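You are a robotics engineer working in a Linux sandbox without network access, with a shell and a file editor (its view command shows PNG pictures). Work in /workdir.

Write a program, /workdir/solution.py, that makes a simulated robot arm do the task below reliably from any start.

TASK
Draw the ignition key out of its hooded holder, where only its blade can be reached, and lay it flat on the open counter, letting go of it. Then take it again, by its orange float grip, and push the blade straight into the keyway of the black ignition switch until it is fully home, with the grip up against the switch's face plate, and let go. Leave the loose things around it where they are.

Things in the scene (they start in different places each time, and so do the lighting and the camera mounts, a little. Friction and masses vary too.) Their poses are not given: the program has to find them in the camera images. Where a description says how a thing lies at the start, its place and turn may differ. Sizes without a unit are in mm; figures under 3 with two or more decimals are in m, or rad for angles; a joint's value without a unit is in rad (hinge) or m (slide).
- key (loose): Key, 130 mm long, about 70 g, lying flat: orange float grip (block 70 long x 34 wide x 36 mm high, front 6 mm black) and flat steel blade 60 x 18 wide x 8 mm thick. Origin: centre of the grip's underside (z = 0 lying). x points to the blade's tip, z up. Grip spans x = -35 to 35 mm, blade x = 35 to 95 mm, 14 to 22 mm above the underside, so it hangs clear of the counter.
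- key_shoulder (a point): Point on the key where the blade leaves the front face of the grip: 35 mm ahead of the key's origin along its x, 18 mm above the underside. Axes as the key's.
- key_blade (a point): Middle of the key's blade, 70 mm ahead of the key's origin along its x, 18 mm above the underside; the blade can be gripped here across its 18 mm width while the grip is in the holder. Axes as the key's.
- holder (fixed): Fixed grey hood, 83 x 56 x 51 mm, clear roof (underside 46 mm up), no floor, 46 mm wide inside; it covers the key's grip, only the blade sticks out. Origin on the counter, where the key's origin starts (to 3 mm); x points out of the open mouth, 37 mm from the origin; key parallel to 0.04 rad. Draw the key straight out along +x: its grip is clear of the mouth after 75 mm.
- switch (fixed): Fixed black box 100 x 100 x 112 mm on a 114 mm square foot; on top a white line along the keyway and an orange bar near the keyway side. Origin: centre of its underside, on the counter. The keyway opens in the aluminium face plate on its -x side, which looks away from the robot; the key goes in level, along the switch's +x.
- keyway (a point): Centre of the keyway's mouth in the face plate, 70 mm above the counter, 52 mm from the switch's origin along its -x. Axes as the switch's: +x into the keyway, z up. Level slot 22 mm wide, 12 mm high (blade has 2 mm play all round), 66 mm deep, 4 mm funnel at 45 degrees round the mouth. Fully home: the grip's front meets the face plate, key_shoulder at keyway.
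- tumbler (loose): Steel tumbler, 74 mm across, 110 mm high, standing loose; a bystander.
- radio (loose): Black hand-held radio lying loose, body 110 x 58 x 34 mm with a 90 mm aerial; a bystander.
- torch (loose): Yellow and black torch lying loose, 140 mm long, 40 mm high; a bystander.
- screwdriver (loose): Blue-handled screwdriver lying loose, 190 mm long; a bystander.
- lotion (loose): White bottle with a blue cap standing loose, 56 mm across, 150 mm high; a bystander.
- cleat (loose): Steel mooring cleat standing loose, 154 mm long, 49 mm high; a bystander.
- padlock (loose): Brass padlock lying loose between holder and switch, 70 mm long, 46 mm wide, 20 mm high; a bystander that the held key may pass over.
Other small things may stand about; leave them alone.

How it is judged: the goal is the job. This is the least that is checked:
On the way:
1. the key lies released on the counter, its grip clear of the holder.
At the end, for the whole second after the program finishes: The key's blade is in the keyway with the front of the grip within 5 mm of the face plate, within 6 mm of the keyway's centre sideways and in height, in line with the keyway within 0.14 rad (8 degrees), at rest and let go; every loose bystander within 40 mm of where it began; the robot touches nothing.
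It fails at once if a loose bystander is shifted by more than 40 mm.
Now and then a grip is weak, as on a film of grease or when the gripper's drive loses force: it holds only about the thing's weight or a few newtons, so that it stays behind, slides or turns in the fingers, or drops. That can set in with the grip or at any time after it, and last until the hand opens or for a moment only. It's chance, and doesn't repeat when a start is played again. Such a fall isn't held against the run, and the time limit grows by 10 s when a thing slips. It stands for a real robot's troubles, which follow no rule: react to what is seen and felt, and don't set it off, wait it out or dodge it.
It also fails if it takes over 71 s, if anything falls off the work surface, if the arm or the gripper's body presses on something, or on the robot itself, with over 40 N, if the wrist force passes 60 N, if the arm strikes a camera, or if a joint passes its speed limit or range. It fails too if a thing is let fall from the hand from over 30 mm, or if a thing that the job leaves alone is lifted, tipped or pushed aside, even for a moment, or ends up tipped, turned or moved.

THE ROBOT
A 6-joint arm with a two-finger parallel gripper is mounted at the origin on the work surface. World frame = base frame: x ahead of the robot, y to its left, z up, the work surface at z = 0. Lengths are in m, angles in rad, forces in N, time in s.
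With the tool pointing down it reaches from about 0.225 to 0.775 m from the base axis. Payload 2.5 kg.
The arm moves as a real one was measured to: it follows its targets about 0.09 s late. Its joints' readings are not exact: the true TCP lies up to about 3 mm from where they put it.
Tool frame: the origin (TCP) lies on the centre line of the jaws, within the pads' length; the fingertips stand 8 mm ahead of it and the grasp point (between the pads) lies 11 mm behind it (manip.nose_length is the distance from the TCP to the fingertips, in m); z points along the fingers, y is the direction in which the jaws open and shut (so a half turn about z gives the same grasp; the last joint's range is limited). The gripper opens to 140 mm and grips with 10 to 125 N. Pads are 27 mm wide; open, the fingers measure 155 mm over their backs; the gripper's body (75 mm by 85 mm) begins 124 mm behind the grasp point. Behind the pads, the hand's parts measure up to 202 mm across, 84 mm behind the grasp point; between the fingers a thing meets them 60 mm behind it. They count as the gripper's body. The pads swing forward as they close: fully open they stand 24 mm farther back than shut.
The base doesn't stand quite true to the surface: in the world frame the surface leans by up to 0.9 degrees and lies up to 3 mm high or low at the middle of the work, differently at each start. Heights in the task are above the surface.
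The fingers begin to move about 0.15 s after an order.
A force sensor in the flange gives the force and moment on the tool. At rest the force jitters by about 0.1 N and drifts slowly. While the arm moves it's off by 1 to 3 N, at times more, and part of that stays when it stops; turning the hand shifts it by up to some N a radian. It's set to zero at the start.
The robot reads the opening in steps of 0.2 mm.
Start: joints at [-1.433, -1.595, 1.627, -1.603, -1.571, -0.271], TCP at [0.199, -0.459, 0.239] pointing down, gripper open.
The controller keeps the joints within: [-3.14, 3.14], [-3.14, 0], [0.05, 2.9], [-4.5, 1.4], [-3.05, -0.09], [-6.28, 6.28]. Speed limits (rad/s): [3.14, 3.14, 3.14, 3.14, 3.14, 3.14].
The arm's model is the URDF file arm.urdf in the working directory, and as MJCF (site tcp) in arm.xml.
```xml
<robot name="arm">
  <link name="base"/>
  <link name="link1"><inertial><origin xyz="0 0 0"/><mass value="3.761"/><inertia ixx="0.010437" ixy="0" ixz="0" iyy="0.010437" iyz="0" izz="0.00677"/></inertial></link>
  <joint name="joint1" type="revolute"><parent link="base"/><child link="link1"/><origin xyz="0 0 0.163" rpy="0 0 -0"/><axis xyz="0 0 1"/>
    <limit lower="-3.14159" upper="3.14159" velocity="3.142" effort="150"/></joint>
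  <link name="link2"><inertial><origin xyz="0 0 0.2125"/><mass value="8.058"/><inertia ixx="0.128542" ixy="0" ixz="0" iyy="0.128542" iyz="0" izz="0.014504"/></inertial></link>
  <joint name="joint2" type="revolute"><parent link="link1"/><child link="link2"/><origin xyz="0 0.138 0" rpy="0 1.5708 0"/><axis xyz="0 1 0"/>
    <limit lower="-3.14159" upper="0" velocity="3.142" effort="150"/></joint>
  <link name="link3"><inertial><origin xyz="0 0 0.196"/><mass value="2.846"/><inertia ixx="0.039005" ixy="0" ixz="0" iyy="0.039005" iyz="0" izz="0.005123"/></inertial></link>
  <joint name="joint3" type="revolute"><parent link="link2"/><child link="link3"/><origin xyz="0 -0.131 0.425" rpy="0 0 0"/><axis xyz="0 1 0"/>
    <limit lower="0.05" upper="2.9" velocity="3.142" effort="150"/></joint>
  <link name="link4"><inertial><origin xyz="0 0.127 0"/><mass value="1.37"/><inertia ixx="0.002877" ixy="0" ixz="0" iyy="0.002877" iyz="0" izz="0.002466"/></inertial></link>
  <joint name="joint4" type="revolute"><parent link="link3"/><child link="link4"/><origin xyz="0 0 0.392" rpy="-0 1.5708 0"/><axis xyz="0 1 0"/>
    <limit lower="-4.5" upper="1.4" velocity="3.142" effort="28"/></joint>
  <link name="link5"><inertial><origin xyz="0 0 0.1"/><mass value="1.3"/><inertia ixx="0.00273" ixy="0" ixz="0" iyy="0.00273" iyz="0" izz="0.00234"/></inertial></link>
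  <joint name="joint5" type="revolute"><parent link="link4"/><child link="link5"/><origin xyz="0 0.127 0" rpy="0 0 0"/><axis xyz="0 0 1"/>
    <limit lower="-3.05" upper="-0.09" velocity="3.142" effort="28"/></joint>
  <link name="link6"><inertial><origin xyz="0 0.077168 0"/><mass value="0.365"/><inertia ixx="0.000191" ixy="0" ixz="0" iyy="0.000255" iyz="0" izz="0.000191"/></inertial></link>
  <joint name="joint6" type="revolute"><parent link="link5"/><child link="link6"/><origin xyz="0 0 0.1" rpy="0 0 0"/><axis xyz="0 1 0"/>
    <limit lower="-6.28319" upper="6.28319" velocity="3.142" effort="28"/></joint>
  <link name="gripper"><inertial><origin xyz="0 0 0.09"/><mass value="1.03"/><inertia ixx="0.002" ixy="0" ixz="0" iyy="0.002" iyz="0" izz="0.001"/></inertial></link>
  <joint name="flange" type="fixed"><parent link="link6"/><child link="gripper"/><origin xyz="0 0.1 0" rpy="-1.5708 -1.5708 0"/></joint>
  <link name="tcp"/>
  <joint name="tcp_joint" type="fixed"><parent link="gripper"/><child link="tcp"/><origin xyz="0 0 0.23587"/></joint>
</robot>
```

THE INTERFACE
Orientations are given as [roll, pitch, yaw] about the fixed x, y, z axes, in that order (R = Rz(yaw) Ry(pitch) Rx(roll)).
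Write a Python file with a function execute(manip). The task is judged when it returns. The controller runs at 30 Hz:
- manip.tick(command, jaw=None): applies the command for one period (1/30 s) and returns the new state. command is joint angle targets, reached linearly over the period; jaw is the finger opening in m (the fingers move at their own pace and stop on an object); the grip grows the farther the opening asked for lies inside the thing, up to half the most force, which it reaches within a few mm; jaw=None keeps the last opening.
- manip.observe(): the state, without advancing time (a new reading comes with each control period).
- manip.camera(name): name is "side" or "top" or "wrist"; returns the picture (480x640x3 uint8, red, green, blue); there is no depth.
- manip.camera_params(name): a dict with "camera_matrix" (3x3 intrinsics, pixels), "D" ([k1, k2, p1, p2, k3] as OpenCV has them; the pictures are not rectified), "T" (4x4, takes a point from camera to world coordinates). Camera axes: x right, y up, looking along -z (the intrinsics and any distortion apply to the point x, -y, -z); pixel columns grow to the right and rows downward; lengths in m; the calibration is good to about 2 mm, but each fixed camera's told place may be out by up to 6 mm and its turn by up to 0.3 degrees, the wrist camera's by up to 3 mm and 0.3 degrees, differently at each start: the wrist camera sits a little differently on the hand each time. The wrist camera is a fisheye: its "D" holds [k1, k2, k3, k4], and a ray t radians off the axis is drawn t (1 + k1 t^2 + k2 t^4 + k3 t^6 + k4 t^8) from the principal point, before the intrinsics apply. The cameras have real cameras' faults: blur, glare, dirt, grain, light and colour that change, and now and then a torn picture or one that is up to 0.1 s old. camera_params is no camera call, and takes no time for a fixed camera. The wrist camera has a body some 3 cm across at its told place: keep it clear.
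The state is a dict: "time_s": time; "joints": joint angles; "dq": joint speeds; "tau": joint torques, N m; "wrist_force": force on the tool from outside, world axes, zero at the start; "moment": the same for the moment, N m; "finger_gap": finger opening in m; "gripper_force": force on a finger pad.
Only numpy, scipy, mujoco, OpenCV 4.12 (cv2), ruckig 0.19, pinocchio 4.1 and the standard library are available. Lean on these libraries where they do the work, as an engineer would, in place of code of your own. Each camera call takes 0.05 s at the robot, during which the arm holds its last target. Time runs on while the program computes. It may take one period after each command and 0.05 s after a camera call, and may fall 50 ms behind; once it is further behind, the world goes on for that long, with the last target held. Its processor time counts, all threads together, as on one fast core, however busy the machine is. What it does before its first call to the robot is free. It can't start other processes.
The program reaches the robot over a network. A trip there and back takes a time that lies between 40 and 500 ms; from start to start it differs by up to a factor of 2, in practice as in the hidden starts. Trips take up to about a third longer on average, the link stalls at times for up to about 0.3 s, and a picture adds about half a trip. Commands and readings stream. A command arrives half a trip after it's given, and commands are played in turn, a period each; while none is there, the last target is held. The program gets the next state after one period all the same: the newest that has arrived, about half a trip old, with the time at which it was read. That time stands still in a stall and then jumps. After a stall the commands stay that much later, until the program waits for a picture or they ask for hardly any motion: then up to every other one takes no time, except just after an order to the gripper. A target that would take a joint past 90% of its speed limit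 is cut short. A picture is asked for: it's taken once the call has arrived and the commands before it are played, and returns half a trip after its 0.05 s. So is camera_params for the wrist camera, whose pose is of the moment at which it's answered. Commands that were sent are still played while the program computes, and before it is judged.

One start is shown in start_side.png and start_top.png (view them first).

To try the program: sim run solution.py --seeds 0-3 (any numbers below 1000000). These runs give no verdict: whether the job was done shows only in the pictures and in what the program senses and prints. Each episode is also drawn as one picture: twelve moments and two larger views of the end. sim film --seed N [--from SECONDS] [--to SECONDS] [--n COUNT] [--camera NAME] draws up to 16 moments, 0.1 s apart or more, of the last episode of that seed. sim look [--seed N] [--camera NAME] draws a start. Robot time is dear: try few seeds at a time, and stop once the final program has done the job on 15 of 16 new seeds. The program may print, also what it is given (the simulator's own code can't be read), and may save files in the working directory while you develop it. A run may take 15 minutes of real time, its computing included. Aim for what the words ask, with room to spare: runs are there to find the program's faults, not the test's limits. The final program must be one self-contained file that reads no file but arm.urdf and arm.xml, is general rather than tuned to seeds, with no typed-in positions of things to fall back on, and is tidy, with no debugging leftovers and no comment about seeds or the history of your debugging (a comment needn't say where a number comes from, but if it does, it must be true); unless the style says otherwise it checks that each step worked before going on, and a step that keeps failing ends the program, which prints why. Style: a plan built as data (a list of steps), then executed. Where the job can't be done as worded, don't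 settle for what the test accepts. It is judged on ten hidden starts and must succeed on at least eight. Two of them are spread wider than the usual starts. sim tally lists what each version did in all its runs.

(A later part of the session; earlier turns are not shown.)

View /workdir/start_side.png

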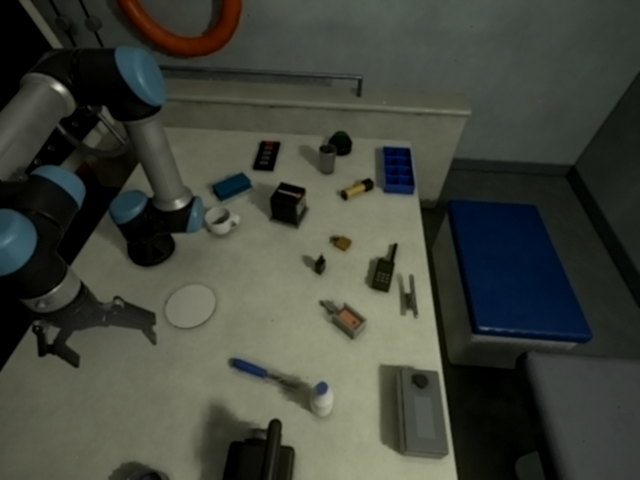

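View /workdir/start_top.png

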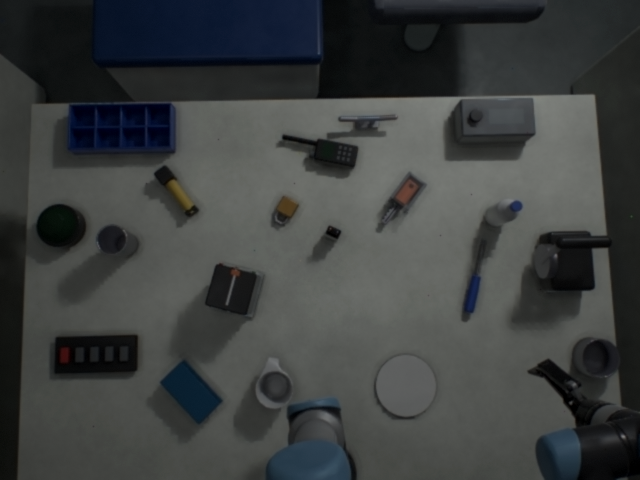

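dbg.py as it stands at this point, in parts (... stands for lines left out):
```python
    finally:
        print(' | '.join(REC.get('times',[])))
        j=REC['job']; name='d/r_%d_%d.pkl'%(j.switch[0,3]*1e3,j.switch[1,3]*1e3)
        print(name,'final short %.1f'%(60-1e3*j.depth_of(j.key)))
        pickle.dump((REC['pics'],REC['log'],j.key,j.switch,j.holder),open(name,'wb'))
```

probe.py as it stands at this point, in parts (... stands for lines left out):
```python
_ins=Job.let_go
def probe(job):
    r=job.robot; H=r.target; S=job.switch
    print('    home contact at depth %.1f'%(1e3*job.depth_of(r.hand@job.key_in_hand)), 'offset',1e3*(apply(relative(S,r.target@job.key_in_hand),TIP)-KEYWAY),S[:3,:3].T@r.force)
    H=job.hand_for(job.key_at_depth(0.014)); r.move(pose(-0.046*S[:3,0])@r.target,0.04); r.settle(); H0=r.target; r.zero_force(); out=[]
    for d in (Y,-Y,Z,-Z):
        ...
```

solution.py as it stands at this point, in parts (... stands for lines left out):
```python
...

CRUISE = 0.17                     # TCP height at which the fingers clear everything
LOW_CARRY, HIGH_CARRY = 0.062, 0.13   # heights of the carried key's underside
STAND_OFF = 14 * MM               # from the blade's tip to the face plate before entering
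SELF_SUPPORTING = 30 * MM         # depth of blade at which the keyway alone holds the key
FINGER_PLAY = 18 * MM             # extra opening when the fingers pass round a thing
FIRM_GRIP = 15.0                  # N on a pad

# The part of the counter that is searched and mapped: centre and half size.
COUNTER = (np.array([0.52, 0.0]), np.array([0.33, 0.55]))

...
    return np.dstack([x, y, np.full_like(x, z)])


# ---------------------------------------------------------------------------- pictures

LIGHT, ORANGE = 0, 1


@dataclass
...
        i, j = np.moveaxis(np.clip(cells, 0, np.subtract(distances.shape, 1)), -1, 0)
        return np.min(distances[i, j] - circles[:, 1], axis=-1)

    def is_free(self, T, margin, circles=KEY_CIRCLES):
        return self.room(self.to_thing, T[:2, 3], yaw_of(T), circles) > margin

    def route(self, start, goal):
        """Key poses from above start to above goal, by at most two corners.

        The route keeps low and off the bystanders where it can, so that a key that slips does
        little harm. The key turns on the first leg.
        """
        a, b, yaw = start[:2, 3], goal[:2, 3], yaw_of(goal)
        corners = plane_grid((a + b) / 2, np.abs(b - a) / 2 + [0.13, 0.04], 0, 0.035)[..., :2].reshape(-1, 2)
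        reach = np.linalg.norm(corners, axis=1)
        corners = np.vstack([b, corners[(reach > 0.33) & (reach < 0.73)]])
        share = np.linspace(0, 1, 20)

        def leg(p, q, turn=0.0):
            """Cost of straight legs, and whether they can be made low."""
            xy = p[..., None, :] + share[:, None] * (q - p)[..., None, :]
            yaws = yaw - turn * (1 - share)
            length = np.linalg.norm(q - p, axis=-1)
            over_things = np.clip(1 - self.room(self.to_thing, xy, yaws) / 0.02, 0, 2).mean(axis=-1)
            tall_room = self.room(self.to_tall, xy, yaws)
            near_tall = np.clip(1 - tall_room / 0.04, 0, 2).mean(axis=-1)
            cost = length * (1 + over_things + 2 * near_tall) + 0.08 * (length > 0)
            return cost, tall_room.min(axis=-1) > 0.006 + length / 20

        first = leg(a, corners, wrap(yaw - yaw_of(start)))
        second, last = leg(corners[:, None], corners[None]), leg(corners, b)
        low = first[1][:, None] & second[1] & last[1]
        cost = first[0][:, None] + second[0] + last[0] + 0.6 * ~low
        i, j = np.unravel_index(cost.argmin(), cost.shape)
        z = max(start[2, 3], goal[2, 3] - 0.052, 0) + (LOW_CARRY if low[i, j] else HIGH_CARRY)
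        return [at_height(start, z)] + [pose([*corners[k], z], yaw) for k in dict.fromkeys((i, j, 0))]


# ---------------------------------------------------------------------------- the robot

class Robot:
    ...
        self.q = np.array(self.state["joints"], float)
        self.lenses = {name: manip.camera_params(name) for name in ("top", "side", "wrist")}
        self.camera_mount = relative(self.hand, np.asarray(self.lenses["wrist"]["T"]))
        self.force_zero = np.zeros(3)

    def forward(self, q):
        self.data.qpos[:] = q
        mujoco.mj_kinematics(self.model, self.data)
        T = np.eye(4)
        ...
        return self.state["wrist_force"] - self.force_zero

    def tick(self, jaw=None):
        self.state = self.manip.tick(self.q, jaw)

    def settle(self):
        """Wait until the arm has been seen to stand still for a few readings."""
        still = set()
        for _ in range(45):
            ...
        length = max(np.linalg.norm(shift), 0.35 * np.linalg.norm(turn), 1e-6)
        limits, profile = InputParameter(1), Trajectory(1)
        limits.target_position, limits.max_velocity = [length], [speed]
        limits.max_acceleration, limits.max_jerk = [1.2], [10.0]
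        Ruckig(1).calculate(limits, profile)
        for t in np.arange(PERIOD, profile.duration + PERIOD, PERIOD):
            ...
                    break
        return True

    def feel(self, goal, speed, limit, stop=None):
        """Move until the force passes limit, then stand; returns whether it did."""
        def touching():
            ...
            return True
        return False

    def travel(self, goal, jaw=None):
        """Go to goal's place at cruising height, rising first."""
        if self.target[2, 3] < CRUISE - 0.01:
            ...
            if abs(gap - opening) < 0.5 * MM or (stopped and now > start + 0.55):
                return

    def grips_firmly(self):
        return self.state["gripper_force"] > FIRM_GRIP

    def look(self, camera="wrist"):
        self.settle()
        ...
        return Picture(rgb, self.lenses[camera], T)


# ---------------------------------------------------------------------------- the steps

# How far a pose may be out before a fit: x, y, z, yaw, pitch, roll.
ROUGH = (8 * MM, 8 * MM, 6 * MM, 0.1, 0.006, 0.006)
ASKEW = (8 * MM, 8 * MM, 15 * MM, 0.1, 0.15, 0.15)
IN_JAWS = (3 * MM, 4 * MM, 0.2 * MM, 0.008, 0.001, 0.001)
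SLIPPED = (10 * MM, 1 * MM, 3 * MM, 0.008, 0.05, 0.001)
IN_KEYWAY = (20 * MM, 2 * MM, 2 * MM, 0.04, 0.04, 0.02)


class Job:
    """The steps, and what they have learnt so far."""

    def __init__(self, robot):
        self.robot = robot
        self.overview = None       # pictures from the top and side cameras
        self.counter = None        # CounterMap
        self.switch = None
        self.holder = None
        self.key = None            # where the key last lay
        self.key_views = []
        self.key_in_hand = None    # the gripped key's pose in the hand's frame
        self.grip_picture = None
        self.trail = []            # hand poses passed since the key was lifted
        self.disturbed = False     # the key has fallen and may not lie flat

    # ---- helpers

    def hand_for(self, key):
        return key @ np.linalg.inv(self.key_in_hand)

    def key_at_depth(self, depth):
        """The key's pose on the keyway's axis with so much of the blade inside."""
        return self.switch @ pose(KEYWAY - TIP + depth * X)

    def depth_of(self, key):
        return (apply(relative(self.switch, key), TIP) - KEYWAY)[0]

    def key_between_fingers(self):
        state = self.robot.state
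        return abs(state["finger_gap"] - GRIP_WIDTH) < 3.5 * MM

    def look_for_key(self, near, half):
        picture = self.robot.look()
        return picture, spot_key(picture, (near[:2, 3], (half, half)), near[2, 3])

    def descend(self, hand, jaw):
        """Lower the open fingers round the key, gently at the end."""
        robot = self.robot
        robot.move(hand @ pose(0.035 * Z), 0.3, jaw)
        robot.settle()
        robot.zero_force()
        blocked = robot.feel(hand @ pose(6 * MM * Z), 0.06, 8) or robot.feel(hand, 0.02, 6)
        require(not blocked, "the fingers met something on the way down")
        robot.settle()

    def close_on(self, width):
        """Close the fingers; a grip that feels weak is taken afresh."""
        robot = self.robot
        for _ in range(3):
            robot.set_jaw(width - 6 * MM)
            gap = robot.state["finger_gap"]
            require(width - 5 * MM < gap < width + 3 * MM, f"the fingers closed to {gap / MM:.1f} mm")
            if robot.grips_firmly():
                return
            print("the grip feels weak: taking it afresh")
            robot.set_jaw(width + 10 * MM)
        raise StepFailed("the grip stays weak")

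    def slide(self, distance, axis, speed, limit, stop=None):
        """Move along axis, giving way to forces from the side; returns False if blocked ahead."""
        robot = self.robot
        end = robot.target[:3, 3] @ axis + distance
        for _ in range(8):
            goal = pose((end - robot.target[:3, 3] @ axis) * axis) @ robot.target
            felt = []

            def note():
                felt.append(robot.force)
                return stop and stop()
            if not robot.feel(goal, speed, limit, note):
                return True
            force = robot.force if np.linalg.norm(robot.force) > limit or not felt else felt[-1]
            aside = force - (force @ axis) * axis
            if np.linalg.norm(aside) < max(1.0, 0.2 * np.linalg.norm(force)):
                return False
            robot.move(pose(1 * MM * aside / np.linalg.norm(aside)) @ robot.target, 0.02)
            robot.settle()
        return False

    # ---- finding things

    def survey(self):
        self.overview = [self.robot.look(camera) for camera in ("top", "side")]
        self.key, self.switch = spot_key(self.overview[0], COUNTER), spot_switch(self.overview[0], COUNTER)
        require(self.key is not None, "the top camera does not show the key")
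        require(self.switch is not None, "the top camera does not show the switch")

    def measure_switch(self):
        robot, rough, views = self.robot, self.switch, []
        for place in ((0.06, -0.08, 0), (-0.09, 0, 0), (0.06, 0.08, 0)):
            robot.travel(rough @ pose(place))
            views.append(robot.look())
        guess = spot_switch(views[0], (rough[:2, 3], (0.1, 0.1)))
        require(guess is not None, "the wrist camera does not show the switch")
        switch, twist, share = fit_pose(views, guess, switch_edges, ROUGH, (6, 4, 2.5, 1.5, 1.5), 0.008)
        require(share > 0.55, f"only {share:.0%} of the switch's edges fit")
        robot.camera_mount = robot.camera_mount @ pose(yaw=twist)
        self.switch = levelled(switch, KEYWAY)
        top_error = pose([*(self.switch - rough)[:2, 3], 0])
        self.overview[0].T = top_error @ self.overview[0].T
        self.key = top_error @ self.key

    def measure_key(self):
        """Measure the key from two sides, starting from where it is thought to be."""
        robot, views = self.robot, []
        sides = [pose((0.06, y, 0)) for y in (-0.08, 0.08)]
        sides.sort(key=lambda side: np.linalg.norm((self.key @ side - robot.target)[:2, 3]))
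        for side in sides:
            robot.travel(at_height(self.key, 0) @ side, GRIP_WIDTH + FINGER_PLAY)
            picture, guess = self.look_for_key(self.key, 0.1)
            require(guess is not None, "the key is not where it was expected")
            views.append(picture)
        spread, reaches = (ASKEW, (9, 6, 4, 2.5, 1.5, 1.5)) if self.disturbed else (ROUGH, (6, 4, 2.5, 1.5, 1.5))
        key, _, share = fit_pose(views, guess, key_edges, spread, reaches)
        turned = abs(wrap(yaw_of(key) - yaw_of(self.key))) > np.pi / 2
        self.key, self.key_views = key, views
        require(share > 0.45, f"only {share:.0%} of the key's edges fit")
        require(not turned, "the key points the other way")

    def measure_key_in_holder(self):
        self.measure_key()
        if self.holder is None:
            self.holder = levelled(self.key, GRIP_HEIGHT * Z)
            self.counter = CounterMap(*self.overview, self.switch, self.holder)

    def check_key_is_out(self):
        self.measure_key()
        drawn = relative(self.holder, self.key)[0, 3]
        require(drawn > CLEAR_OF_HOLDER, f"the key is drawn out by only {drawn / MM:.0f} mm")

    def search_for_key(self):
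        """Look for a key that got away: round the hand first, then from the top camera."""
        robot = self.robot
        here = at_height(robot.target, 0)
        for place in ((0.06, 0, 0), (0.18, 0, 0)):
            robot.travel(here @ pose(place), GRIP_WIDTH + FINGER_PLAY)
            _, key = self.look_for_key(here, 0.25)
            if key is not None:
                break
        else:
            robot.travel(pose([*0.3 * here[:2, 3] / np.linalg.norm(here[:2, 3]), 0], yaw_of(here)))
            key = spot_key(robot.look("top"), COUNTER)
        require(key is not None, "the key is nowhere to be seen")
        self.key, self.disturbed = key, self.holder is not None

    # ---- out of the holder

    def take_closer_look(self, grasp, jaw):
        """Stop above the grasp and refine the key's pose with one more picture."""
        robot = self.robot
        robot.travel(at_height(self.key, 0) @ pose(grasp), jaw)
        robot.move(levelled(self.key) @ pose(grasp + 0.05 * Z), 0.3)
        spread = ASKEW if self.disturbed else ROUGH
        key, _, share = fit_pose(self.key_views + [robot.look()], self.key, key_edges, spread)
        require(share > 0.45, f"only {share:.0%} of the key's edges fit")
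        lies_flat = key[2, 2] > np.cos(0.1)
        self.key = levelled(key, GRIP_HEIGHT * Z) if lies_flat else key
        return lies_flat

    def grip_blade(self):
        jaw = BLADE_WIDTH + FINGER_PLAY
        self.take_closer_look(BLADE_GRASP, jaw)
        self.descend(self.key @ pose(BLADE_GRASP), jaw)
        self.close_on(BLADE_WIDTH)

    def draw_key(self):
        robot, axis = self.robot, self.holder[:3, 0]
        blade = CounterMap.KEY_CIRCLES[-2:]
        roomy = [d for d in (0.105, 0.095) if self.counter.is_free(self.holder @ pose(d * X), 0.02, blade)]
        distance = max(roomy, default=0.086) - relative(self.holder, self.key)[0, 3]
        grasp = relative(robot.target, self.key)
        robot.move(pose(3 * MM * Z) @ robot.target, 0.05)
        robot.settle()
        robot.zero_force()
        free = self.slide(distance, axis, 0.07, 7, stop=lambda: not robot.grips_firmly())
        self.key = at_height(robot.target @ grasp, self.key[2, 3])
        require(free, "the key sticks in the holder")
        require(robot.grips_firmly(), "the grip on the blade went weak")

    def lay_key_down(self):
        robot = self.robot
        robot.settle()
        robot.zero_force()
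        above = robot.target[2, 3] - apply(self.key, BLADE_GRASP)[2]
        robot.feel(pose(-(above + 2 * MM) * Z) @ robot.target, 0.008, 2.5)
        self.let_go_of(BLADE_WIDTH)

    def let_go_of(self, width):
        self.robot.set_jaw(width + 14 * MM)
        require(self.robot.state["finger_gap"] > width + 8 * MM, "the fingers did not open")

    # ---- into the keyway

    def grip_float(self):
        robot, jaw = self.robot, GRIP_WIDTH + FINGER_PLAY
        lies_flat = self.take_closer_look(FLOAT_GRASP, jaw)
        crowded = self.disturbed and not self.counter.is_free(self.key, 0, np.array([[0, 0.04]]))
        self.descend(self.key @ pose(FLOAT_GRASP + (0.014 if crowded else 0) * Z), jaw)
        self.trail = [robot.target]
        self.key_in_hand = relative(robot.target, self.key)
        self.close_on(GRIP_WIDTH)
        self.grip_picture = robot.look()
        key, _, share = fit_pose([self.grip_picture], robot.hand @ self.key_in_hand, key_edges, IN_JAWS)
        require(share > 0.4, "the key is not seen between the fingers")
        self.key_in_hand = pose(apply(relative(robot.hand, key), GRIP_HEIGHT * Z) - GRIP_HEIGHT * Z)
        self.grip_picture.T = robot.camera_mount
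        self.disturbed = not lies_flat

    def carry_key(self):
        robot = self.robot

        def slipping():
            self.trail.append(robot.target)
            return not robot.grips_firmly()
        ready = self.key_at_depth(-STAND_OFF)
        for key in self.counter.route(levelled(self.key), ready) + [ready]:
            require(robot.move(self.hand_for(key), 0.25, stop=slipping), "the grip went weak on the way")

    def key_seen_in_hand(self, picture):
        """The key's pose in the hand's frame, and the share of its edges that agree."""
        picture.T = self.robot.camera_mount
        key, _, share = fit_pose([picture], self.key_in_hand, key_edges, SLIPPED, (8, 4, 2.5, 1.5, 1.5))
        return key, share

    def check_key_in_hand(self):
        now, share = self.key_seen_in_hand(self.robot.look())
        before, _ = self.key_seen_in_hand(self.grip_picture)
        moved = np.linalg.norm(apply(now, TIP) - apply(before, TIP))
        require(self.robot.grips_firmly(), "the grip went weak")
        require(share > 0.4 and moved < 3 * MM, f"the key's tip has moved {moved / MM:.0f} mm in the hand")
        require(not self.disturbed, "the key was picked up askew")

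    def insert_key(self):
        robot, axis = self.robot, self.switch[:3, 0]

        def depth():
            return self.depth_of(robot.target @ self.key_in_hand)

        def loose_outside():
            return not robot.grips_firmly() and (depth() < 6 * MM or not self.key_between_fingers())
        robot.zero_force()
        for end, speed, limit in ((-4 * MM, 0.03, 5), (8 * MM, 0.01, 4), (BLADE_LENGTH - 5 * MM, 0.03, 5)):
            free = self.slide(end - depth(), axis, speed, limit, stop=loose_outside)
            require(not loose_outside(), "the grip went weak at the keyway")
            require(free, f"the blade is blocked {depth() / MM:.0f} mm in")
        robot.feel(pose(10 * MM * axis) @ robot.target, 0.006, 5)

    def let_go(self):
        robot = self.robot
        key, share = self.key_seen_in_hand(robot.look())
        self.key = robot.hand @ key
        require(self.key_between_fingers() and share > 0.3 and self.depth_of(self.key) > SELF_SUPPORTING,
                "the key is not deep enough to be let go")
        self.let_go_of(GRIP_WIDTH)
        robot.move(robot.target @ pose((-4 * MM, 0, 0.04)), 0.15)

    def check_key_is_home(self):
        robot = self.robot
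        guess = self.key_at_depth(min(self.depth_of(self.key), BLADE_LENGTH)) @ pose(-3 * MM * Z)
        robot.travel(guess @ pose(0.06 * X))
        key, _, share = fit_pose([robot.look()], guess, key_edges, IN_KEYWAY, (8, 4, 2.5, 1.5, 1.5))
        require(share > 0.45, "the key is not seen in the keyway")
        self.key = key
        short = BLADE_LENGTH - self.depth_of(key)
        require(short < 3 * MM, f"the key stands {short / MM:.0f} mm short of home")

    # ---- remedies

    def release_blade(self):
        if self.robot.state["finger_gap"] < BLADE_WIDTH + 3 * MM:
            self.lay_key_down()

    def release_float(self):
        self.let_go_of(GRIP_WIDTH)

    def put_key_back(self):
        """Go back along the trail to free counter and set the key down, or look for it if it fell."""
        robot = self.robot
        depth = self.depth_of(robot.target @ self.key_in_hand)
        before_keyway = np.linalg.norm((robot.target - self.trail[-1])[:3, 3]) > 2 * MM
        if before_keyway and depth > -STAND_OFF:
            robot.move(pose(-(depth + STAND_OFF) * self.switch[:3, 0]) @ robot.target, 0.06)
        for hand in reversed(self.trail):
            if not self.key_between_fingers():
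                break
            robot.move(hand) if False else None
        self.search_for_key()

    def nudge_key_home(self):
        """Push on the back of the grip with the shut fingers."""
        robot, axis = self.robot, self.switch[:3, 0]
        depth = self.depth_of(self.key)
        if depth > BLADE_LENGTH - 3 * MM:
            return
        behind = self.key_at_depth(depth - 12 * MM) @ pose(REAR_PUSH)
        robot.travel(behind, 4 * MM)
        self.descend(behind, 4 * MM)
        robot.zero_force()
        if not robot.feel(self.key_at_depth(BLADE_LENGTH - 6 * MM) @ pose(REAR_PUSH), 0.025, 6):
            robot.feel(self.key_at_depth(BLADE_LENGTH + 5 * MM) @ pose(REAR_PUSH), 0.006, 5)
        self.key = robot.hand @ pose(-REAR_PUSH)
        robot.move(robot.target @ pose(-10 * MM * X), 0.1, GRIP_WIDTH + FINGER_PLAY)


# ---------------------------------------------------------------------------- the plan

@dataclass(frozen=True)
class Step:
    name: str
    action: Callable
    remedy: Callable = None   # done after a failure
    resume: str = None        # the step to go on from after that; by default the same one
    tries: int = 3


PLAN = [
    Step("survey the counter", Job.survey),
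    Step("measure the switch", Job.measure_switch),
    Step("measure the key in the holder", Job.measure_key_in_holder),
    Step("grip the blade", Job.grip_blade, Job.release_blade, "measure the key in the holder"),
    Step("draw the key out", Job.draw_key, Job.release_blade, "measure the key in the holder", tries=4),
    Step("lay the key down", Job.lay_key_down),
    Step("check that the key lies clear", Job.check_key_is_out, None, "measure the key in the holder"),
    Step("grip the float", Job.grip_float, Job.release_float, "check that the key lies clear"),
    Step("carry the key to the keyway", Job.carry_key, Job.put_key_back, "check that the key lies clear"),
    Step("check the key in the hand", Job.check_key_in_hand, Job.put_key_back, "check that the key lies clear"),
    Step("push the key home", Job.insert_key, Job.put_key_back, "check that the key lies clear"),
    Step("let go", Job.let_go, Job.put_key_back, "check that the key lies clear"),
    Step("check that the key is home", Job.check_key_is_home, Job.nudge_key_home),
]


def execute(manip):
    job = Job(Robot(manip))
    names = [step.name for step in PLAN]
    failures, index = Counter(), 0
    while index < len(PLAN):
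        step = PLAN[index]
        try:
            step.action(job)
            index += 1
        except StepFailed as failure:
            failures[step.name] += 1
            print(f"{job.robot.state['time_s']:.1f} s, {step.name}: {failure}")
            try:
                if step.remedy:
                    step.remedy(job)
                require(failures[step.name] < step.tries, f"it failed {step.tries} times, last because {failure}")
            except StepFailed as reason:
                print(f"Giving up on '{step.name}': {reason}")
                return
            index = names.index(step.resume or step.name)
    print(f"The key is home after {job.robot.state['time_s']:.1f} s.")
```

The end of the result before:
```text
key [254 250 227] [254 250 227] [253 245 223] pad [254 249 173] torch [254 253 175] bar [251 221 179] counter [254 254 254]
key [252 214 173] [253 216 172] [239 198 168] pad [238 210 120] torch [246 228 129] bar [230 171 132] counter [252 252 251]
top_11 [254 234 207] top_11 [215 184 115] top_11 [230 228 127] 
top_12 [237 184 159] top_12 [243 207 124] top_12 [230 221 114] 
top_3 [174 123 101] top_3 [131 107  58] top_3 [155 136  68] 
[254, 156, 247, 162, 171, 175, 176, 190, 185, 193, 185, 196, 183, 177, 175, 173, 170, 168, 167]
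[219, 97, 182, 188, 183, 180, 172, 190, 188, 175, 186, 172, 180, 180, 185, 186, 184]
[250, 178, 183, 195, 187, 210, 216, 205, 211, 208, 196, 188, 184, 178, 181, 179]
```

```bash
cd /workdir; cat > ed2.py <<'E'
s=open('solution.py').read()
def rep(a,b):
    global s
    assert s.count(a)==1,(s.count(a),a); s=s.replace(a,b)
def between(a,b,new):
    global s
    i=s.index(a); j=s.index(b,i); s=s[:i]+new+s[j:]

rep('''STAND_OFF = 14 * MM               # from the blade's tip to the face plate before entering
''','''STAND_OFF = 35 * MM               # from the blade's tip to the face plate at the end of the carry
''')
rep('''FIRM_GRIP = 15.0                  # N on a pad
''','''FIRM_GRIP = 15.0                  # N on a pad
SAG = 0.065                       # how far the loose key tips back in the keyway's play
''')
between('    def is_free(self','    def route(self','''    def is_free(self, T, margin, circles=KEY_CIRCLES):
        return self.room(self.to_thing, T[:2, 3], yaw_of(T), circles) > margin

    def free_place(self, key):
        """The nearest pose like key's where it can be laid down and gripped again."""
        xy = within_reach(plane_grid(key[:2, 3], (0.2, 0.2), 0, 0.01))
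        room = self.room(self.to_thing, xy, yaw_of(key))
        cost = np.linalg.norm(xy - key[:2, 3], axis=1) + 10 * np.maximum(0.022 - room, 0)
        return pose([*xy[cost.argmin()], 0], yaw_of(key))

''')
between('    def route(self','# ---------------------------------------------------------------------------- the robot','''    def route(self, start, goal):
        """A way from start to goal with at most two corners: key poses, and the height to keep.

        It keeps low and off the bystanders where it can, so that a key that slips does little
        harm. The key turns on the first leg.
        """
        a, b, yaw = start[:2, 3], goal[:2, 3], yaw_of(goal)
        corners = np.vstack([b, within_reach(plane_grid((a + b) / 2, np.abs(b - a) / 2 + [0.13, 0.04], 0, 0.04))])
        share = np.linspace(0, 1, 25)

        def leg(p, q, turn=0.0):
            """Cost of straight legs, and whether they can be made low."""
            xy = p[..., None, :] + share[:, None] * (q - p)[..., None, :]
            yaws = yaw - turn * (1 - share)
            length = np.linalg.norm(q - p, axis=-1)
            over_things = np.clip(1 - self.room(self.to_thing, xy, yaws) / 0.02, 0, 2).mean(axis=-1)
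            tall_room = self.room(self.to_tall, xy, yaws)
            near_tall = np.clip(1 - tall_room / 0.04, 0, 2).mean(axis=-1)
            cost = length * (1 + over_things + 2 * near_tall) + 0.08 * (length > 0)
            return cost, tall_room.min(axis=-1) > 0.015

        first = leg(a, corners, wrap(yaw - yaw_of(start)))
        second, last = leg(corners[:, None], corners[None]), leg(corners, b)
        low = first[1][:, None] & second[1] & last[1]
        cost = first[0][:, None] + second[0] + last[0] + 0.6 * ~low
        i, j = np.unravel_index(cost.argmin(), cost.shape)
        stops = [k for k, _ in itertools.groupby((i, j, 0))]
        return [start] + [pose([*corners[k], 0], yaw) for k in stops], LOW_CARRY if low[i, j] else HIGH_CARRY


''')
rep('''

# ---------------------------------------------------------------------------- pictures
''','''

def within_reach(grid):
    """The grid's (x, y) places at which the hand can work pointing down."""
    xy = grid[..., :2].reshape(-1, 2)
    radius = np.linalg.norm(xy, axis=1)
    return xy[(radius > 0.33) & (radius < 0.73)]


def triangulate(pictures, points):
    """The point nearest to the rays from each picture's camera through its point."""
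    eyes = np.array([picture.T[:3, 3] for picture in pictures])
    rays = (points - eyes) / np.linalg.norm(points - eyes, axis=1, keepdims=True)
    across = np.eye(3) - rays[:, :, None] * rays[:, None, :]
    return np.linalg.solve(across.sum(axis=0), np.einsum("nij,nj->i", across, eyes))


# ---------------------------------------------------------------------------- pictures
''')
rep('''        self.force_zero = np.zeros(3)
''','''        self.force_zero = np.zeros(3)
        self.jaw = self.state["finger_gap"]   # the opening last ordered
        self.grip_held = False                # the pads have pressed firmly ever since they closed
''')
rep('''        self.state = self.manip.tick(self.q, jaw)
''','''        self.state = self.manip.tick(self.q, jaw)
        self.jaw = self.jaw if jaw is None else jaw
        self.grip_held &= self.state["gripper_force"] > FIRM_GRIP
''')
rep('''    def grips_firmly(self):
        return self.state["gripper_force"] > FIRM_GRIP
''','''    def grip_went_weak(self):
        return not self.grip_held

    def hand_is_empty(self):
        return self.state["gripper_force"] < 0.3 and self.state["finger_gap"] < self.jaw + 0.5 * MM
''')
rep("limits.max_acceleration, limits.max_jerk = [1.2], [10.0]","limits.max_acceleration, limits.max_jerk = [1.2 if stop else 2.0], [15.0]")
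between('# ---------------------------------------------------------------------------- the steps','def execute(manip)','''# ---------------------------------------------------------------------------- the steps

# How far a pose may be out before a fit: x, y, z, yaw, pitch, roll.
ROUGH = (8 * MM, 8 * MM, 6 * MM, 0.1, 0.006, 0.006)
ASKEW = (8 * MM, 8 * MM, 8 * MM, 0.1, 0.15, 0.1)
IN_JAWS = (3 * MM, 4 * MM, 0.2 * MM, 0.008, 0.001, 0.001)
SLIPPED = (10 * MM, 1 * MM, 3 * MM, 0.008, 0.05, 0.001)
IN_KEYWAY = (20 * MM, 2 * MM, 1.5 * MM, 0.04, 0.02, 0.02)

KEY_TOP = GRIP_HEIGHT * Z
FLOAT_JAW, BLADE_JAW = GRIP_WIDTH + FINGER_PLAY, BLADE_WIDTH + FINGER_PLAY


class Job:
    """The steps, their remedies, and what they have learnt so far."""

    def __init__(self, robot):
        self.robot = robot
        self.overview = None       # pictures from the top and side cameras
        self.counter = None        # CounterMap
        self.switch = None
        self.holder = None
        self.key = None            # where the key was last seen or left
        self.key_views = []        # the pictures in which it was measured there
        self.key_in_hand = None    # the gripped key's pose in the hand's frame
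        self.grip_picture = None   # taken just after gripping the float
        self.fell = False          # the key has dropped, and may not lie flat

    # ---- helpers

    def hand_for(self, key):
        return key @ np.linalg.inv(self.key_in_hand)

    def held_key(self):
        return self.robot.target @ self.key_in_hand

    def key_at_depth(self, depth):
        """The key's pose on the keyway's axis with so much of the blade inside."""
        return self.switch @ pose(KEYWAY - TIP + depth * X)

    def tip_in_keyway(self, key):
        """The blade's tip in the keyway's frame: depth, sideways, height."""
        return apply(relative(self.switch, key), TIP) - KEYWAY

    def counter_height(self, T):
        """The counter's height under T, from its heights at the holder and at the switch."""
        a, b = self.holder[:3, 3], self.switch[:3, 3]
        share = (T[:2, 3] - a[:2]) @ (b - a)[:2] / np.sum((b - a)[:2] ** 2)
        return a[2] + np.clip(share, 0, 1) * (b - a)[2]

    def descend(self, hand, jaw):
        """Lower the fingers to a pose, gently at the end."""
        robot = self.robot
        robot.move(hand @ pose(0.05 * Z), 0.3, jaw)
        robot.settle()
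        robot.zero_force()
        blocked = robot.feel(hand @ pose(5 * MM * Z), 0.04 if self.fell else 0.08, 8) or robot.feel(hand, 0.02, 8)
        require(not blocked, "the fingers met something on the way down")

    def close_on(self, width):
        """Close the fingers; a grip that feels weak is taken afresh."""
        robot = self.robot
        for _ in range(3):
            robot.set_jaw(width - 6 * MM)
            gap = robot.state["finger_gap"]
            require(width - 5 * MM < gap < width + 3 * MM, f"the fingers closed to {gap / MM:.1f} mm")
            robot.grip_held = robot.state["gripper_force"] > FIRM_GRIP
            if robot.grip_held:
                return
            print("The grip feels weak: taking it afresh.")
            self.open_from(width)
        raise StepFailed("the grip stays weak")

    def open_from(self, width):
        self.robot.set_jaw(width + 14 * MM)
        require(self.robot.state["finger_gap"] > width + 8 * MM, "the fingers did not open")

    def slide(self, distance, axis, speed, limit, stop):
        """Move along axis, giving way to forces from the side; returns False if blocked ahead."""
        robot = self.robot
        end = robot.target[:3, 3] @ axis + distance
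        for _ in range(6):
            force = robot.feel(pose((end - robot.target[:3, 3] @ axis) * axis) @ robot.target, speed, limit, stop)
            if not force:
                return True
            aside = force - (force @ axis) * axis
            if np.linalg.norm(aside) < max(1.0, 0.2 * np.linalg.norm(force)):
                break
            robot.move(pose(1.5 * MM * aside / np.linalg.norm(aside)) @ robot.target, 0.02)
            robot.settle()
        return False

    def carry_to(self, goal, stop):
        """Take the held key to above goal; returns False if stop() cut the way short."""
        start = levelled(self.held_key())
        keys, height = self.counter.route(start, goal)
        z = max(self.counter_height(start), self.counter_height(goal)) + height
        keys = [at_height(key, z) for key in keys]
        if start[2, 3] > z + 0.01:
            keys = [at_height(key, start[2, 3]) for key in keys]
        return all(self.robot.move(self.hand_for(key), 0.25, stop=stop) for key in keys)

    def seen_in_hand(self, picture):
        """The key's pose in the hand's frame, and the share of its edges that agree."""
        from_hand = Picture(picture.rgb, picture.lens, self.robot.camera_mount)
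        key, _, share = fit_pose([from_hand], self.key_in_hand, key_edges, SLIPPED, (8, 4, 2.5, 1.5, 1.5))
        return key, share

    # ---- finding things

    def scan_counter(self, spot):
        """Look over each half of the counter with the wrist camera until spot finds its thing."""
        (x, y), (half_x, half_y) = COUNTER
        for side in sorted((-1, 1), key=lambda s: -s * self.robot.target[1, 3]):
            self.robot.travel(pose((x - 0.3 * half_x, y + 0.35 * side * half_y, 0), np.pi))
            found = spot(self.robot.look(), COUNTER)
            if found is not None:
                return found
        return None

    def survey(self):
        self.overview = top, _ = [self.robot.look(camera) for camera in ("top", "side")]
        self.key, self.switch = spot_key(top, COUNTER), spot_switch(top, COUNTER)
        if self.key is None:
            self.key = self.scan_counter(spot_key)
        if self.switch is None:
            self.switch = self.scan_counter(spot_switch)
        require(self.key is not None, "the key is nowhere to be seen")
        require(self.switch is not None, "the switch is nowhere to be seen")

    def measure_switch(self):
        robot, views = self.robot, []
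        for place in ((0.06, -0.08, 0), (-0.09, 0, 0), (0.06, 0.08, 0)):
            robot.travel(self.switch @ pose(place))
            views.append(robot.look())
        region = (self.switch[:2, 3], (0.1, 0.1))
        guess = spot_switch(views[0], region)
        require(guess is not None, "the wrist camera does not show the switch")
        self.switch = guess
        switch, twist, share = fit_pose(views, guess, switch_edges, ROUGH, (6, 4, 2.5, 1.5, 1.5), 0.008)
        require(share > 0.55, f"only {share:.0%} of the switch's edges fit")
        self.switch = levelled(switch, KEYWAY)
        robot.camera_mount = robot.camera_mount @ pose(yaw=twist)
        top = self.overview[0]
        from_top = spot_switch(top, region)
        if from_top is not None:
            top.T = pose([*(self.switch - from_top)[:2, 3], 0]) @ top.T

    def measure_key(self):
        """Measure the key from two sides, starting from where it is thought to be."""
        robot, views, tops = self.robot, [], []
        rough = levelled(self.key)
        places = [rough @ pose((0.06, y, 0)) for y in (-0.08, 0.08)]
        for place in sorted(places, key=lambda T: np.linalg.norm((T - robot.target)[:2, 3])):
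            robot.travel(place, FLOAT_JAW)
            views.append(robot.look())
            guess = spot_key(views[-1], (rough[:2, 3], (0.12, 0.12)), rough[2, 3])
            require(guess is not None, "the key is not where it was expected")
            tops.append(apply(guess, KEY_TOP))
        top = triangulate(views, np.array(tops))
        if abs(top[2] - tops[0][2]) > 0.03:
            guess[:3, 3] = top - KEY_TOP
        key, _, share = fit_pose(views, guess, key_edges, ASKEW if self.fell else ROUGH, (8, 5, 2.5, 1.5, 1.5))
        require(share > 0.45, f"only {share:.0%} of the key's edges fit")
        self.key, self.key_views = key, views

    def map_counter(self):
        self.holder = levelled(self.key, KEY_TOP)
        self.counter = CounterMap(*self.overview, self.switch, self.holder)

    def check_key_is_out(self):
        key = relative(self.holder, self.key)
        x, y, z = key[:3, 3]
        inside = -0.01 < x < CLEAR_OF_HOLDER and abs(y) < 0.02 and z < 0.02 and key[0, 0] > 0.9
        require(not inside, f"the key is drawn out by only {x / MM:.0f} mm")

    def check_key_is_loose(self):
        depth, aside, height = self.tip_in_keyway(self.key)
        hangs = depth > 0.01 and np.hypot(aside, height) < 0.025
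        require(not hangs, "the key was left hanging in the keyway")

    # ---- out of the holder

    def reach_for(self, grasp, jaw):
        """Stop above the grasp, refine the key's pose with one more picture, and go down."""
        robot = self.robot
        above = levelled(self.key) @ pose(grasp + 0.05 * Z)
        robot.travel(above, jaw)
        robot.move(above, 0.3)
        key, _, share = fit_pose(self.key_views + [robot.look()], self.key, key_edges, ASKEW if self.fell else ROUGH)
        require(share > 0.45, f"only {share:.0%} of the key's edges fit")
        if self.fell:
            on_counter = abs(key[2, 3] - self.counter_height(key)) < 4 * MM and key[2, 2] > np.cos(0.08)
            self.fell = not (on_counter or self.counter.is_free(key, 5 * MM))
        self.key = key if self.fell else levelled(key, KEY_TOP)
        self.descend(self.key @ pose(grasp + (0.012 if self.fell else 0) * Z), jaw)
        self.key_in_hand = relative(robot.target, self.key)

    def grip_blade(self):
        self.reach_for(BLADE_GRASP, BLADE_JAW)
        self.close_on(BLADE_WIDTH)

    def draw_key(self):
        robot, blade = self.robot, CounterMap.KEY_CIRCLES[-2:]
        roomy = [d for d in (0.105, 0.095) if self.counter.is_free(self.holder @ pose(d * X), 0.02, blade)]
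        distance = max(roomy, default=0.086) - relative(self.holder, self.key)[0, 3]
        robot.move(pose(DRAW_LIFT * Z) @ robot.target, 0.05)
        robot.settle()
        robot.zero_force()
        free = self.slide(distance, self.holder[:3, 0], 0.08, 7, robot.grip_went_weak)
        require(free, "the key sticks in the holder")
        require(robot.grip_held, "the grip on the blade went weak")

    def lay_key_down(self):
        robot = self.robot
        robot.settle()
        robot.zero_force()
        self.key = at_height(self.held_key(), self.key[2, 3])
        robot.feel(self.hand_for(pose(-1.5 * MM * Z) @ self.key), 0.006, 2)
        self.open_from(BLADE_WIDTH)

    # ---- into the keyway

    def grip_float(self):
        robot = self.robot
        self.reach_for(FLOAT_GRASP, FLOAT_JAW)
        self.close_on(GRIP_WIDTH)
        self.grip_picture = robot.look()
        key, _, share = fit_pose([self.grip_picture], robot.hand @ self.key_in_hand, key_edges, IN_JAWS)
        require(share > 0.4, "the key is not seen between the fingers")
        require(robot.grip_held, "the grip went weak")
        self.key_in_hand = pose(apply(relative(robot.hand, key), KEY_TOP) - KEY_TOP)

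    def carry_key(self):
        robot, ready = self.robot, self.key_at_depth(-STAND_OFF)
        require(not self.fell, "the key lies askew and must be laid flat first")
        arrived = (self.carry_to(ready, robot.grip_went_weak)
                   and robot.move(self.hand_for(ready), 0.25, stop=robot.grip_went_weak)
                   and robot.move(self.hand_for(self.key_at_depth(-0.012)), 0.15, stop=robot.grip_went_weak))
        require(arrived, "the grip went weak on the way")

    def check_key_in_hand(self):
        now, share = self.seen_in_hand(self.robot.look())
        before, _ = self.seen_in_hand(self.grip_picture)
        moved = np.linalg.norm(apply(now, TIP) - apply(before, TIP))
        require(self.robot.grip_held, "the grip went weak")
        require(share > 0.4 and moved < 6 * MM, f"the key's tip has moved {moved / MM:.0f} mm in the hand")

    def enter_keyway(self):
        """Feed the tip into the mouth; if it meets the face plate, try beside that place."""
        robot = self.robot
        robot.zero_force()
        for aside in (0 * Z, Z, -Z, Y, -Y):
            robot.move(self.hand_for(self.key_at_depth(-5 * MM) @ pose(6 * MM * aside)), 0.03)
            entered = self.slide(12 * MM, self.switch[:3, 0], 0.01, 3.5, robot.grip_went_weak)
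            require(robot.grip_held, "the grip went weak at the keyway")
            if entered:
                return
            print("The blade met the face plate: trying beside it.")
            robot.move(pose(-6 * MM * self.switch[:3, 0]) @ robot.target, 0.03)
        raise StepFailed("the blade does not find the keyway")

    def push_key_home(self):
        """The keyway now bears the blade, so the push goes on as long as the key is in the hand."""
        robot, axis = self.robot, self.switch[:3, 0]
        for depth, speed, limit in ((BLADE_LENGTH - 5 * MM, 0.035, 5), (BLADE_LENGTH + 5 * MM, 0.006, 5)):
            distance = depth - self.tip_in_keyway(self.held_key())[0]
            if not self.slide(distance, axis, speed, limit, robot.hand_is_empty):
                break
        depth = self.tip_in_keyway(self.held_key())[0]
        require(not robot.hand_is_empty(), "the key slid out of the fingers")
        require(depth > BLADE_LENGTH - 5 * MM, f"the blade is blocked {depth / MM:.0f} mm in")

    def let_go(self):
        robot = self.robot
        key, share = self.seen_in_hand(robot.look())
        self.key = robot.hand @ key
        require(robot.grip_held or (share > 0.4 and self.tip_in_keyway(self.key)[0] > SELF_SUPPORTING),
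                "the key is not deep enough to be let go")
        self.open_from(GRIP_WIDTH)
        robot.move(robot.target @ pose((-4 * MM, 0, 0.04)), 0.2)

    def check_key_is_home(self):
        robot = self.robot
        robot.travel(self.key_at_depth(BLADE_LENGTH) @ pose(0.05 * X), FLOAT_JAW)
        picture = robot.look()
        home = self.key_at_depth(BLADE_LENGTH) @ pose(SHOULDER - 2 * MM * Z, pitch=-SAG) @ pose(-SHOULDER)
        rough = spot_key(picture, (home[:2, 3], (0.1, 0.1)), home[2, 3])
        require(rough is not None, "the key is not seen at the switch")
        guess = home @ pose(relative(home, rough)[0, 3] * X)
        self.key, _, share = fit_pose([picture], guess, key_edges, IN_KEYWAY, (6, 4, 2.5, 1.5, 1.5))
        depth, aside, _ = self.tip_in_keyway(self.key)
        require(share > 0.45 and abs(aside) < 8 * MM, "the key is not seen in the keyway")
        require(depth > BLADE_LENGTH - 3.5 * MM, f"the key stands {(BLADE_LENGTH - depth) / MM:.0f} mm short")

    # ---- remedies

    def search_for_key(self):
        """Look for a key that got away: round the hand first, then over the whole counter."""
        robot = self.robot
        robot.travel(levelled(robot.target) @ pose(0.06 * X), FLOAT_JAW)
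        key = spot_key(robot.look(), (robot.hand[:2, 3], (0.25, 0.25)))
        if key is None:
            key = self.scan_counter(spot_key)
        require(key is not None, "the key is nowhere to be seen")
        self.key, self.fell = key, self.holder is not None

    def release_blade(self):
        if self.robot.jaw < BLADE_WIDTH:
            self.lay_key_down()

    def release_float(self):
        self.open_from(GRIP_WIDTH)

    def put_key_back(self):
        """Set the key down on the nearest free counter, or look for it if it drops."""
        robot = self.robot
        depth, aside, height = self.tip_in_keyway(self.held_key())
        if depth > -STAND_OFF and np.hypot(aside, height) < 0.015 and not robot.hand_is_empty():
            robot.move(pose(-(depth + STAND_OFF) * self.switch[:3, 0]) @ robot.target, 0.1, stop=robot.hand_is_empty)
        place = self.counter.free_place(self.held_key())
        place[2, 3] = self.counter_height(place)
        if np.linalg.norm((place - self.held_key())[:2, 3]) < 5 * MM:
            place[:2, 3] = self.held_key()[:2, 3]
        elif not robot.hand_is_empty():
            self.carry_to(place, robot.hand_is_empty)
        if not robot.hand_is_empty():
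            # Held lightly, a key that has slid or turned can give way when it meets the counter.
            robot.tick(GRIP_WIDTH - 1.5 * MM)
            robot.settle()
            robot.zero_force()
            for above, speed in ((8 * MM, 0.06), (-2 * MM, 0.012)):
                goal = self.hand_for(pose(above * Z) @ place)
                if goal[2, 3] < robot.target[2, 3] and robot.feel(goal, speed, 7, robot.hand_is_empty):
                    break
                if robot.hand_is_empty():
                    break
        dropped = robot.hand_is_empty()
        self.open_from(GRIP_WIDTH)
        self.key, self.fell = place, False
        if dropped:
            self.search_for_key()

    def nudge_key_home(self):
        """Push on the back of the grip with the shut fingers."""
        robot = self.robot
        depth, aside, _ = self.tip_in_keyway(self.key)
        if not (0.01 < depth < BLADE_LENGTH - 3.5 * MM and abs(aside) < 8 * MM):
            return
        behind = self.key_at_depth(depth - 12 * MM) @ pose(REAR_PUSH)
        robot.travel(behind, 4 * MM)
        self.descend(behind, 4 * MM)
        for depth, speed in ((BLADE_LENGTH - 6 * MM, 0.025), (BLADE_LENGTH + 5 * MM, 0.006)):
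            if robot.feel(self.key_at_depth(depth) @ pose(REAR_PUSH), speed, 6):
                break
        robot.move(robot.target @ pose(-8 * MM * X), 0.1)


# ---------------------------------------------------------------------------- the plan

@dataclass(frozen=True)
class Step:
    name: str
    action: Callable
    remedy: Callable = None   # done after a failure
    resume: str = None        # the step to go on from after that; by default the same one
    tries: int = 4


MEASURE_AGAIN = "measure the key where it lies"

PLAN = [
    Step("survey the counter", Job.survey),
    Step("measure the switch", Job.measure_switch),
    Step("measure the key in the holder", Job.measure_key, Job.search_for_key),
    Step("map the counter", Job.map_counter),
    Step("grip the blade", Job.grip_blade, Job.release_blade, MEASURE_AGAIN),
    Step("draw the key out", Job.draw_key, Job.release_blade, MEASURE_AGAIN),
    Step("lay the key down", Job.lay_key_down),
    Step(MEASURE_AGAIN, Job.measure_key, Job.search_for_key),
    Step("check that it is out of the holder", Job.check_key_is_out, resume="grip the blade"),
    Step("check that it is not in the keyway", Job.check_key_is_loose, resume="check that the key is home"),
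    Step("grip the float", Job.grip_float, Job.release_float, MEASURE_AGAIN),
    Step("carry the key to the switch", Job.carry_key, Job.put_key_back, MEASURE_AGAIN),
    Step("check the key in the hand", Job.check_key_in_hand, Job.put_key_back, MEASURE_AGAIN),
    Step("enter the keyway", Job.enter_keyway, Job.put_key_back, MEASURE_AGAIN),
    Step("push the key home", Job.push_key_home, Job.put_key_back, MEASURE_AGAIN),
    Step("let go", Job.let_go, Job.put_key_back, MEASURE_AGAIN),
    Step("check that the key is home", Job.check_key_is_home, Job.nudge_key_home),
]


''')
between('    def feel(self','    def travel(self','''    def feel(self, goal, speed, limit, stop=lambda: False):
        """Move until the force passes limit, then stand; returns that force as a tuple, or None."""
        def touching():
            return np.linalg.norm(self.force) > limit
        self.move(goal, speed, stop=lambda: touching() or stop())
        if not touching():
            return None
        force = tuple(self.force)
        self.move(self.hand, 0.1)
        self.settle()
        return force

''')
rep("aside = force - (force @ axis) * axis","aside = force - np.dot(force, axis) * axis")
rep("FINGER_PLAY =","DRAW_LIFT = 2.5 * MM              # the key is drawn out just clear of the counter\nFINGER_PLAY =")
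open('solution.py','w').write(s)
E
python3 ed2.py
sed -i "s/60-1e3\*j.depth_of(j.key)/60-1e3*j.tip_in_keyway(j.key)[0]/" dbg.py
cat >> dbg.py <<'E'
_route=CounterMap.route
def route(s,a,b):
    r=_route(s,a,b); print('    route',r[1],[tuple((k[:2,3]*1e3).astype(int).tolist()) for k in r[0]])
    im=np.dstack([(s.to_thing>0)*200,(s.to_tall>0)*200,(s.to_thing>0)*0+200]).astype(np.uint8); im=cv2.resize(im,None,fx=2,fy=2,interpolation=0)
    for k in r[0]:
        for x,rad in s.KEY_CIRCLES: cv2.circle(im,tuple(((apply(k,x*X)[:2]-s.corner)/s.STEP*2).astype(int)[::-1].tolist()),int(rad/s.STEP*2),(0,120,0) if r[1]<.1 else (255,0,0))
    j=REC['job']; cv2.imwrite('d/map_%d_%d.png'%(j.switch[0,3]*1e3,j.switch[1,3]*1e3),im[::-1,::-1]); return r
CounterMap.route=route
E
sed -i "s/job.depth_of(r.hand@job.key_in_hand)/job.tip_in_keyway(r.hand@job.key_in_hand)[0]/" probe.py
cat > t9.py <<'E'
from solution import *
for s in range(7,37):
    im=cv2.imread(f'looks/side_{s}.png')[...,::-1].copy()
    c=cv2.resize(cv2.medianBlur(im[::4,::4].copy(),31),(640,480)); g=(cv2.GaussianBlur(im,(0,0),1)/(c+1.))[240:280,305:340,1]
    print(s,'%.2f'%np.sort(g.ravel())[50],end=' | ')
E
python3 t9.py; cat solution.py dbg.py probe.py > dev.py; sim run dev.py --seeds 33-35
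```

```text
7 0.38 | 8 0.27 | 9 0.27 | 10 0.20 | 11 0.39 | 12 0.52 | 13 0.20 | 14 0.32 | 15 0.70 | 16 0.26 | 17 0.32 | 18 0.27 | 19 0.22 | 20 0.17 | 21 0.24 | 22 0.21 | 23 0.21 | 24 0.12 | 25 0.20 | 26 0.42 | 27 0.24 | 28 0.77 | 29 0.36 | 30 0.24 | 31 0.47 | 32 0.89 | 33 0.32 | 34 0.19 | 35 0.24 | 36 0.23 | seed 33: ran (43.8 s, 0.25 s of it while the program computed)
  peaks (forces smoothed over 0.04 s; joint_speed as a share of its limit): {'wrist_N': 13.39, 'joint_speed': 0.48}
  printed:
        fit measure the switch [509.3 176.6  -0.   -0.3   0.1 164.1] tw 12.0 share 0.99
        fit measure the key in the [ 655.  -192.7    1.4   -0.3    0.   122.9] tw 0.0 share 0.98
        fit grip the blade [ 654.8 -192.8    1.3   -0.5    0.   122. ] tw 0.0 share 0.91
        fit measure the key where  [ 609.6 -119.6    2.1    0.3    0.   120.2] tw 0.0 share 0.92
        fit grip the float [ 608.7 -120.1    0.6    0.2    0.1  121.2] tw 0.0 share 0.95
        fit grip the float [ 609.2 -120.1    1.    -0.     0.   121.1] tw 0.0 share 0.98
        route 0.13 [(608, -119), (684, 126)]
        fit check the key in the h [  0.6  -0.2 -15.8   0.   -1.1   0.1] tw -0.0 share 0.86
        fit check the key in the h [  0.5  -0.  -16.   -0.   -0.8   0.1] tw -0.0 share 0.94
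        home contact at depth 59.1 offset [59.3  0.1  0.1] [-1.6  0.3  0.4]
        PROBE [ 2.2 -2.   2.7 -1.5] centre y 0.1 z 0.6
        fit let go [  0.7  -0.1 -15.5  -0.   -1.4   0.2] tw -0.0 share 0.86
        fit check that the key is  [594.9 152.9  47.6  -0.2  -3.7 164.8] tw -0.0 share 0.88
    The key is home after 42.5 s.
    survey counter 0.5/0N | measure switch 5.2/5N | measure key the 7.9/5N | grip blade 11.7/5N | draw key 13.4/4N | lay key 15.1/10N | measure key it 17.9/5N | grip float 21.9/4N | carry key the 25.2/7N | check key the 25.6/1N | enter keyway 27.2/1N | push key 30.3/14N | let 41.1/3N | check the is 42.5/6N
    d/r_509_176.pkl final short 3.2
seed 34: ran (46.44 s, 0.28 s of it while the program computed)
  peaks (forces smoothed over 0.04 s; joint_speed as a share of its limit): {'wrist_N': 9.53, 'joint_speed': 0.58}
  printed:
        fit measure the switch [ 425.7  205.5   -0.6   -0.3    0.4 -174. ] tw 8.4 share 0.92
        fit measure the key in the [ 502.  -196.8   -1.9   -0.     0.   136.7] tw 0.0 share 0.78
        fit grip the blade [ 501.8 -196.9   -2.3   -0.     0.1  136.4] tw 0.0 share 0.73
        fit measure the key where  [ 427.1 -123.7   -2.4    0.    -0.   135. ] tw 0.0 share 0.95
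        fit grip the float [ 426.6 -124.1   -1.7    0.    -0.   135.6] tw 0.0 share 0.97
        fit grip the float [ 427.4 -123.2   -1.5   -0.     0.1  135.7] tw -0.0 share 1.00
        route 0.13 [(427, -123), (457, 36), (617, 156), (606, 224)]
        fit check the key in the h [  1.1  -1.3 -16.    0.   -0.9   0.1] tw -0.0 share 0.89
        fit check the key in the h [  0.6  -1.1 -16.9  -0.    0.3   0.2] tw -0.0 share 1.00
        home contact at depth 59.3 offset [59.5 -0.2 -1.3] [-0.9  0.4  0.4]
        PROBE [ 1.5 -2.7  1.9 -2.4] centre y -0.6 z -0.2
        fit let go [  1.8  -1.3 -16.6   0.   -1.7   0.1] tw -0.0 share 0.88
        fit check that the key is  [ 513.4  213.7   47.7   -0.1   -3.7 -173.4] tw 0.0 share 0.94
    The key is home after 45.1 s.
    survey counter 0.5/0N | measure switch 5.2/5N | measure key the 7.8/4N | grip blade 11.4/5N | draw key 13.3/5N | lay key 14.7/9N | measure key it 17.8/3N | grip float 21.8/32N | carry key the 27.0/8N | check key the 27.4/1N | enter keyway 29.0/1N | push key 32.9/10N | let 43.6/3N | check the is 45.1/5N
    d/r_425_205.pkl final short 2.9
seed 35: ran (19.22 s, 0.05 s of it while the program computed)
  peaks (forces smoothed over 0.04 s; joint_speed as a share of its limit): {'wrist_N': 5.31, 'joint_speed': 0.59}
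  printed:
        fit measure the switch [561.2 202.6   0.9  -0.5   0.1 168.3] tw 5.8 share 0.94
    6.8 s, measure the key in the holder: the key is not where it was expected
    10.3 s, measure the key in the holder: the key is not where it was expected
    13.8 s, measure the key in the holder: the key is not where it was expected
    Giving up on 'measure the key in the holder': the key is nowhere to be seen
    survey counter 0.6/1N | measure switch 5.4/6N | measure key the 6.8/4N | measure key the 10.3/2N | measure key the 13.8/2N
    d/r_560_201.pkl final short -27.4
seed 33 drawn, picture: /workdir/pics/film_13_33.png
seed 34 drawn, picture: /workdir/pics/film_13_34.png
seed 35 drawn, picture: /workdir/pics/film_13_35.png
3 run
```

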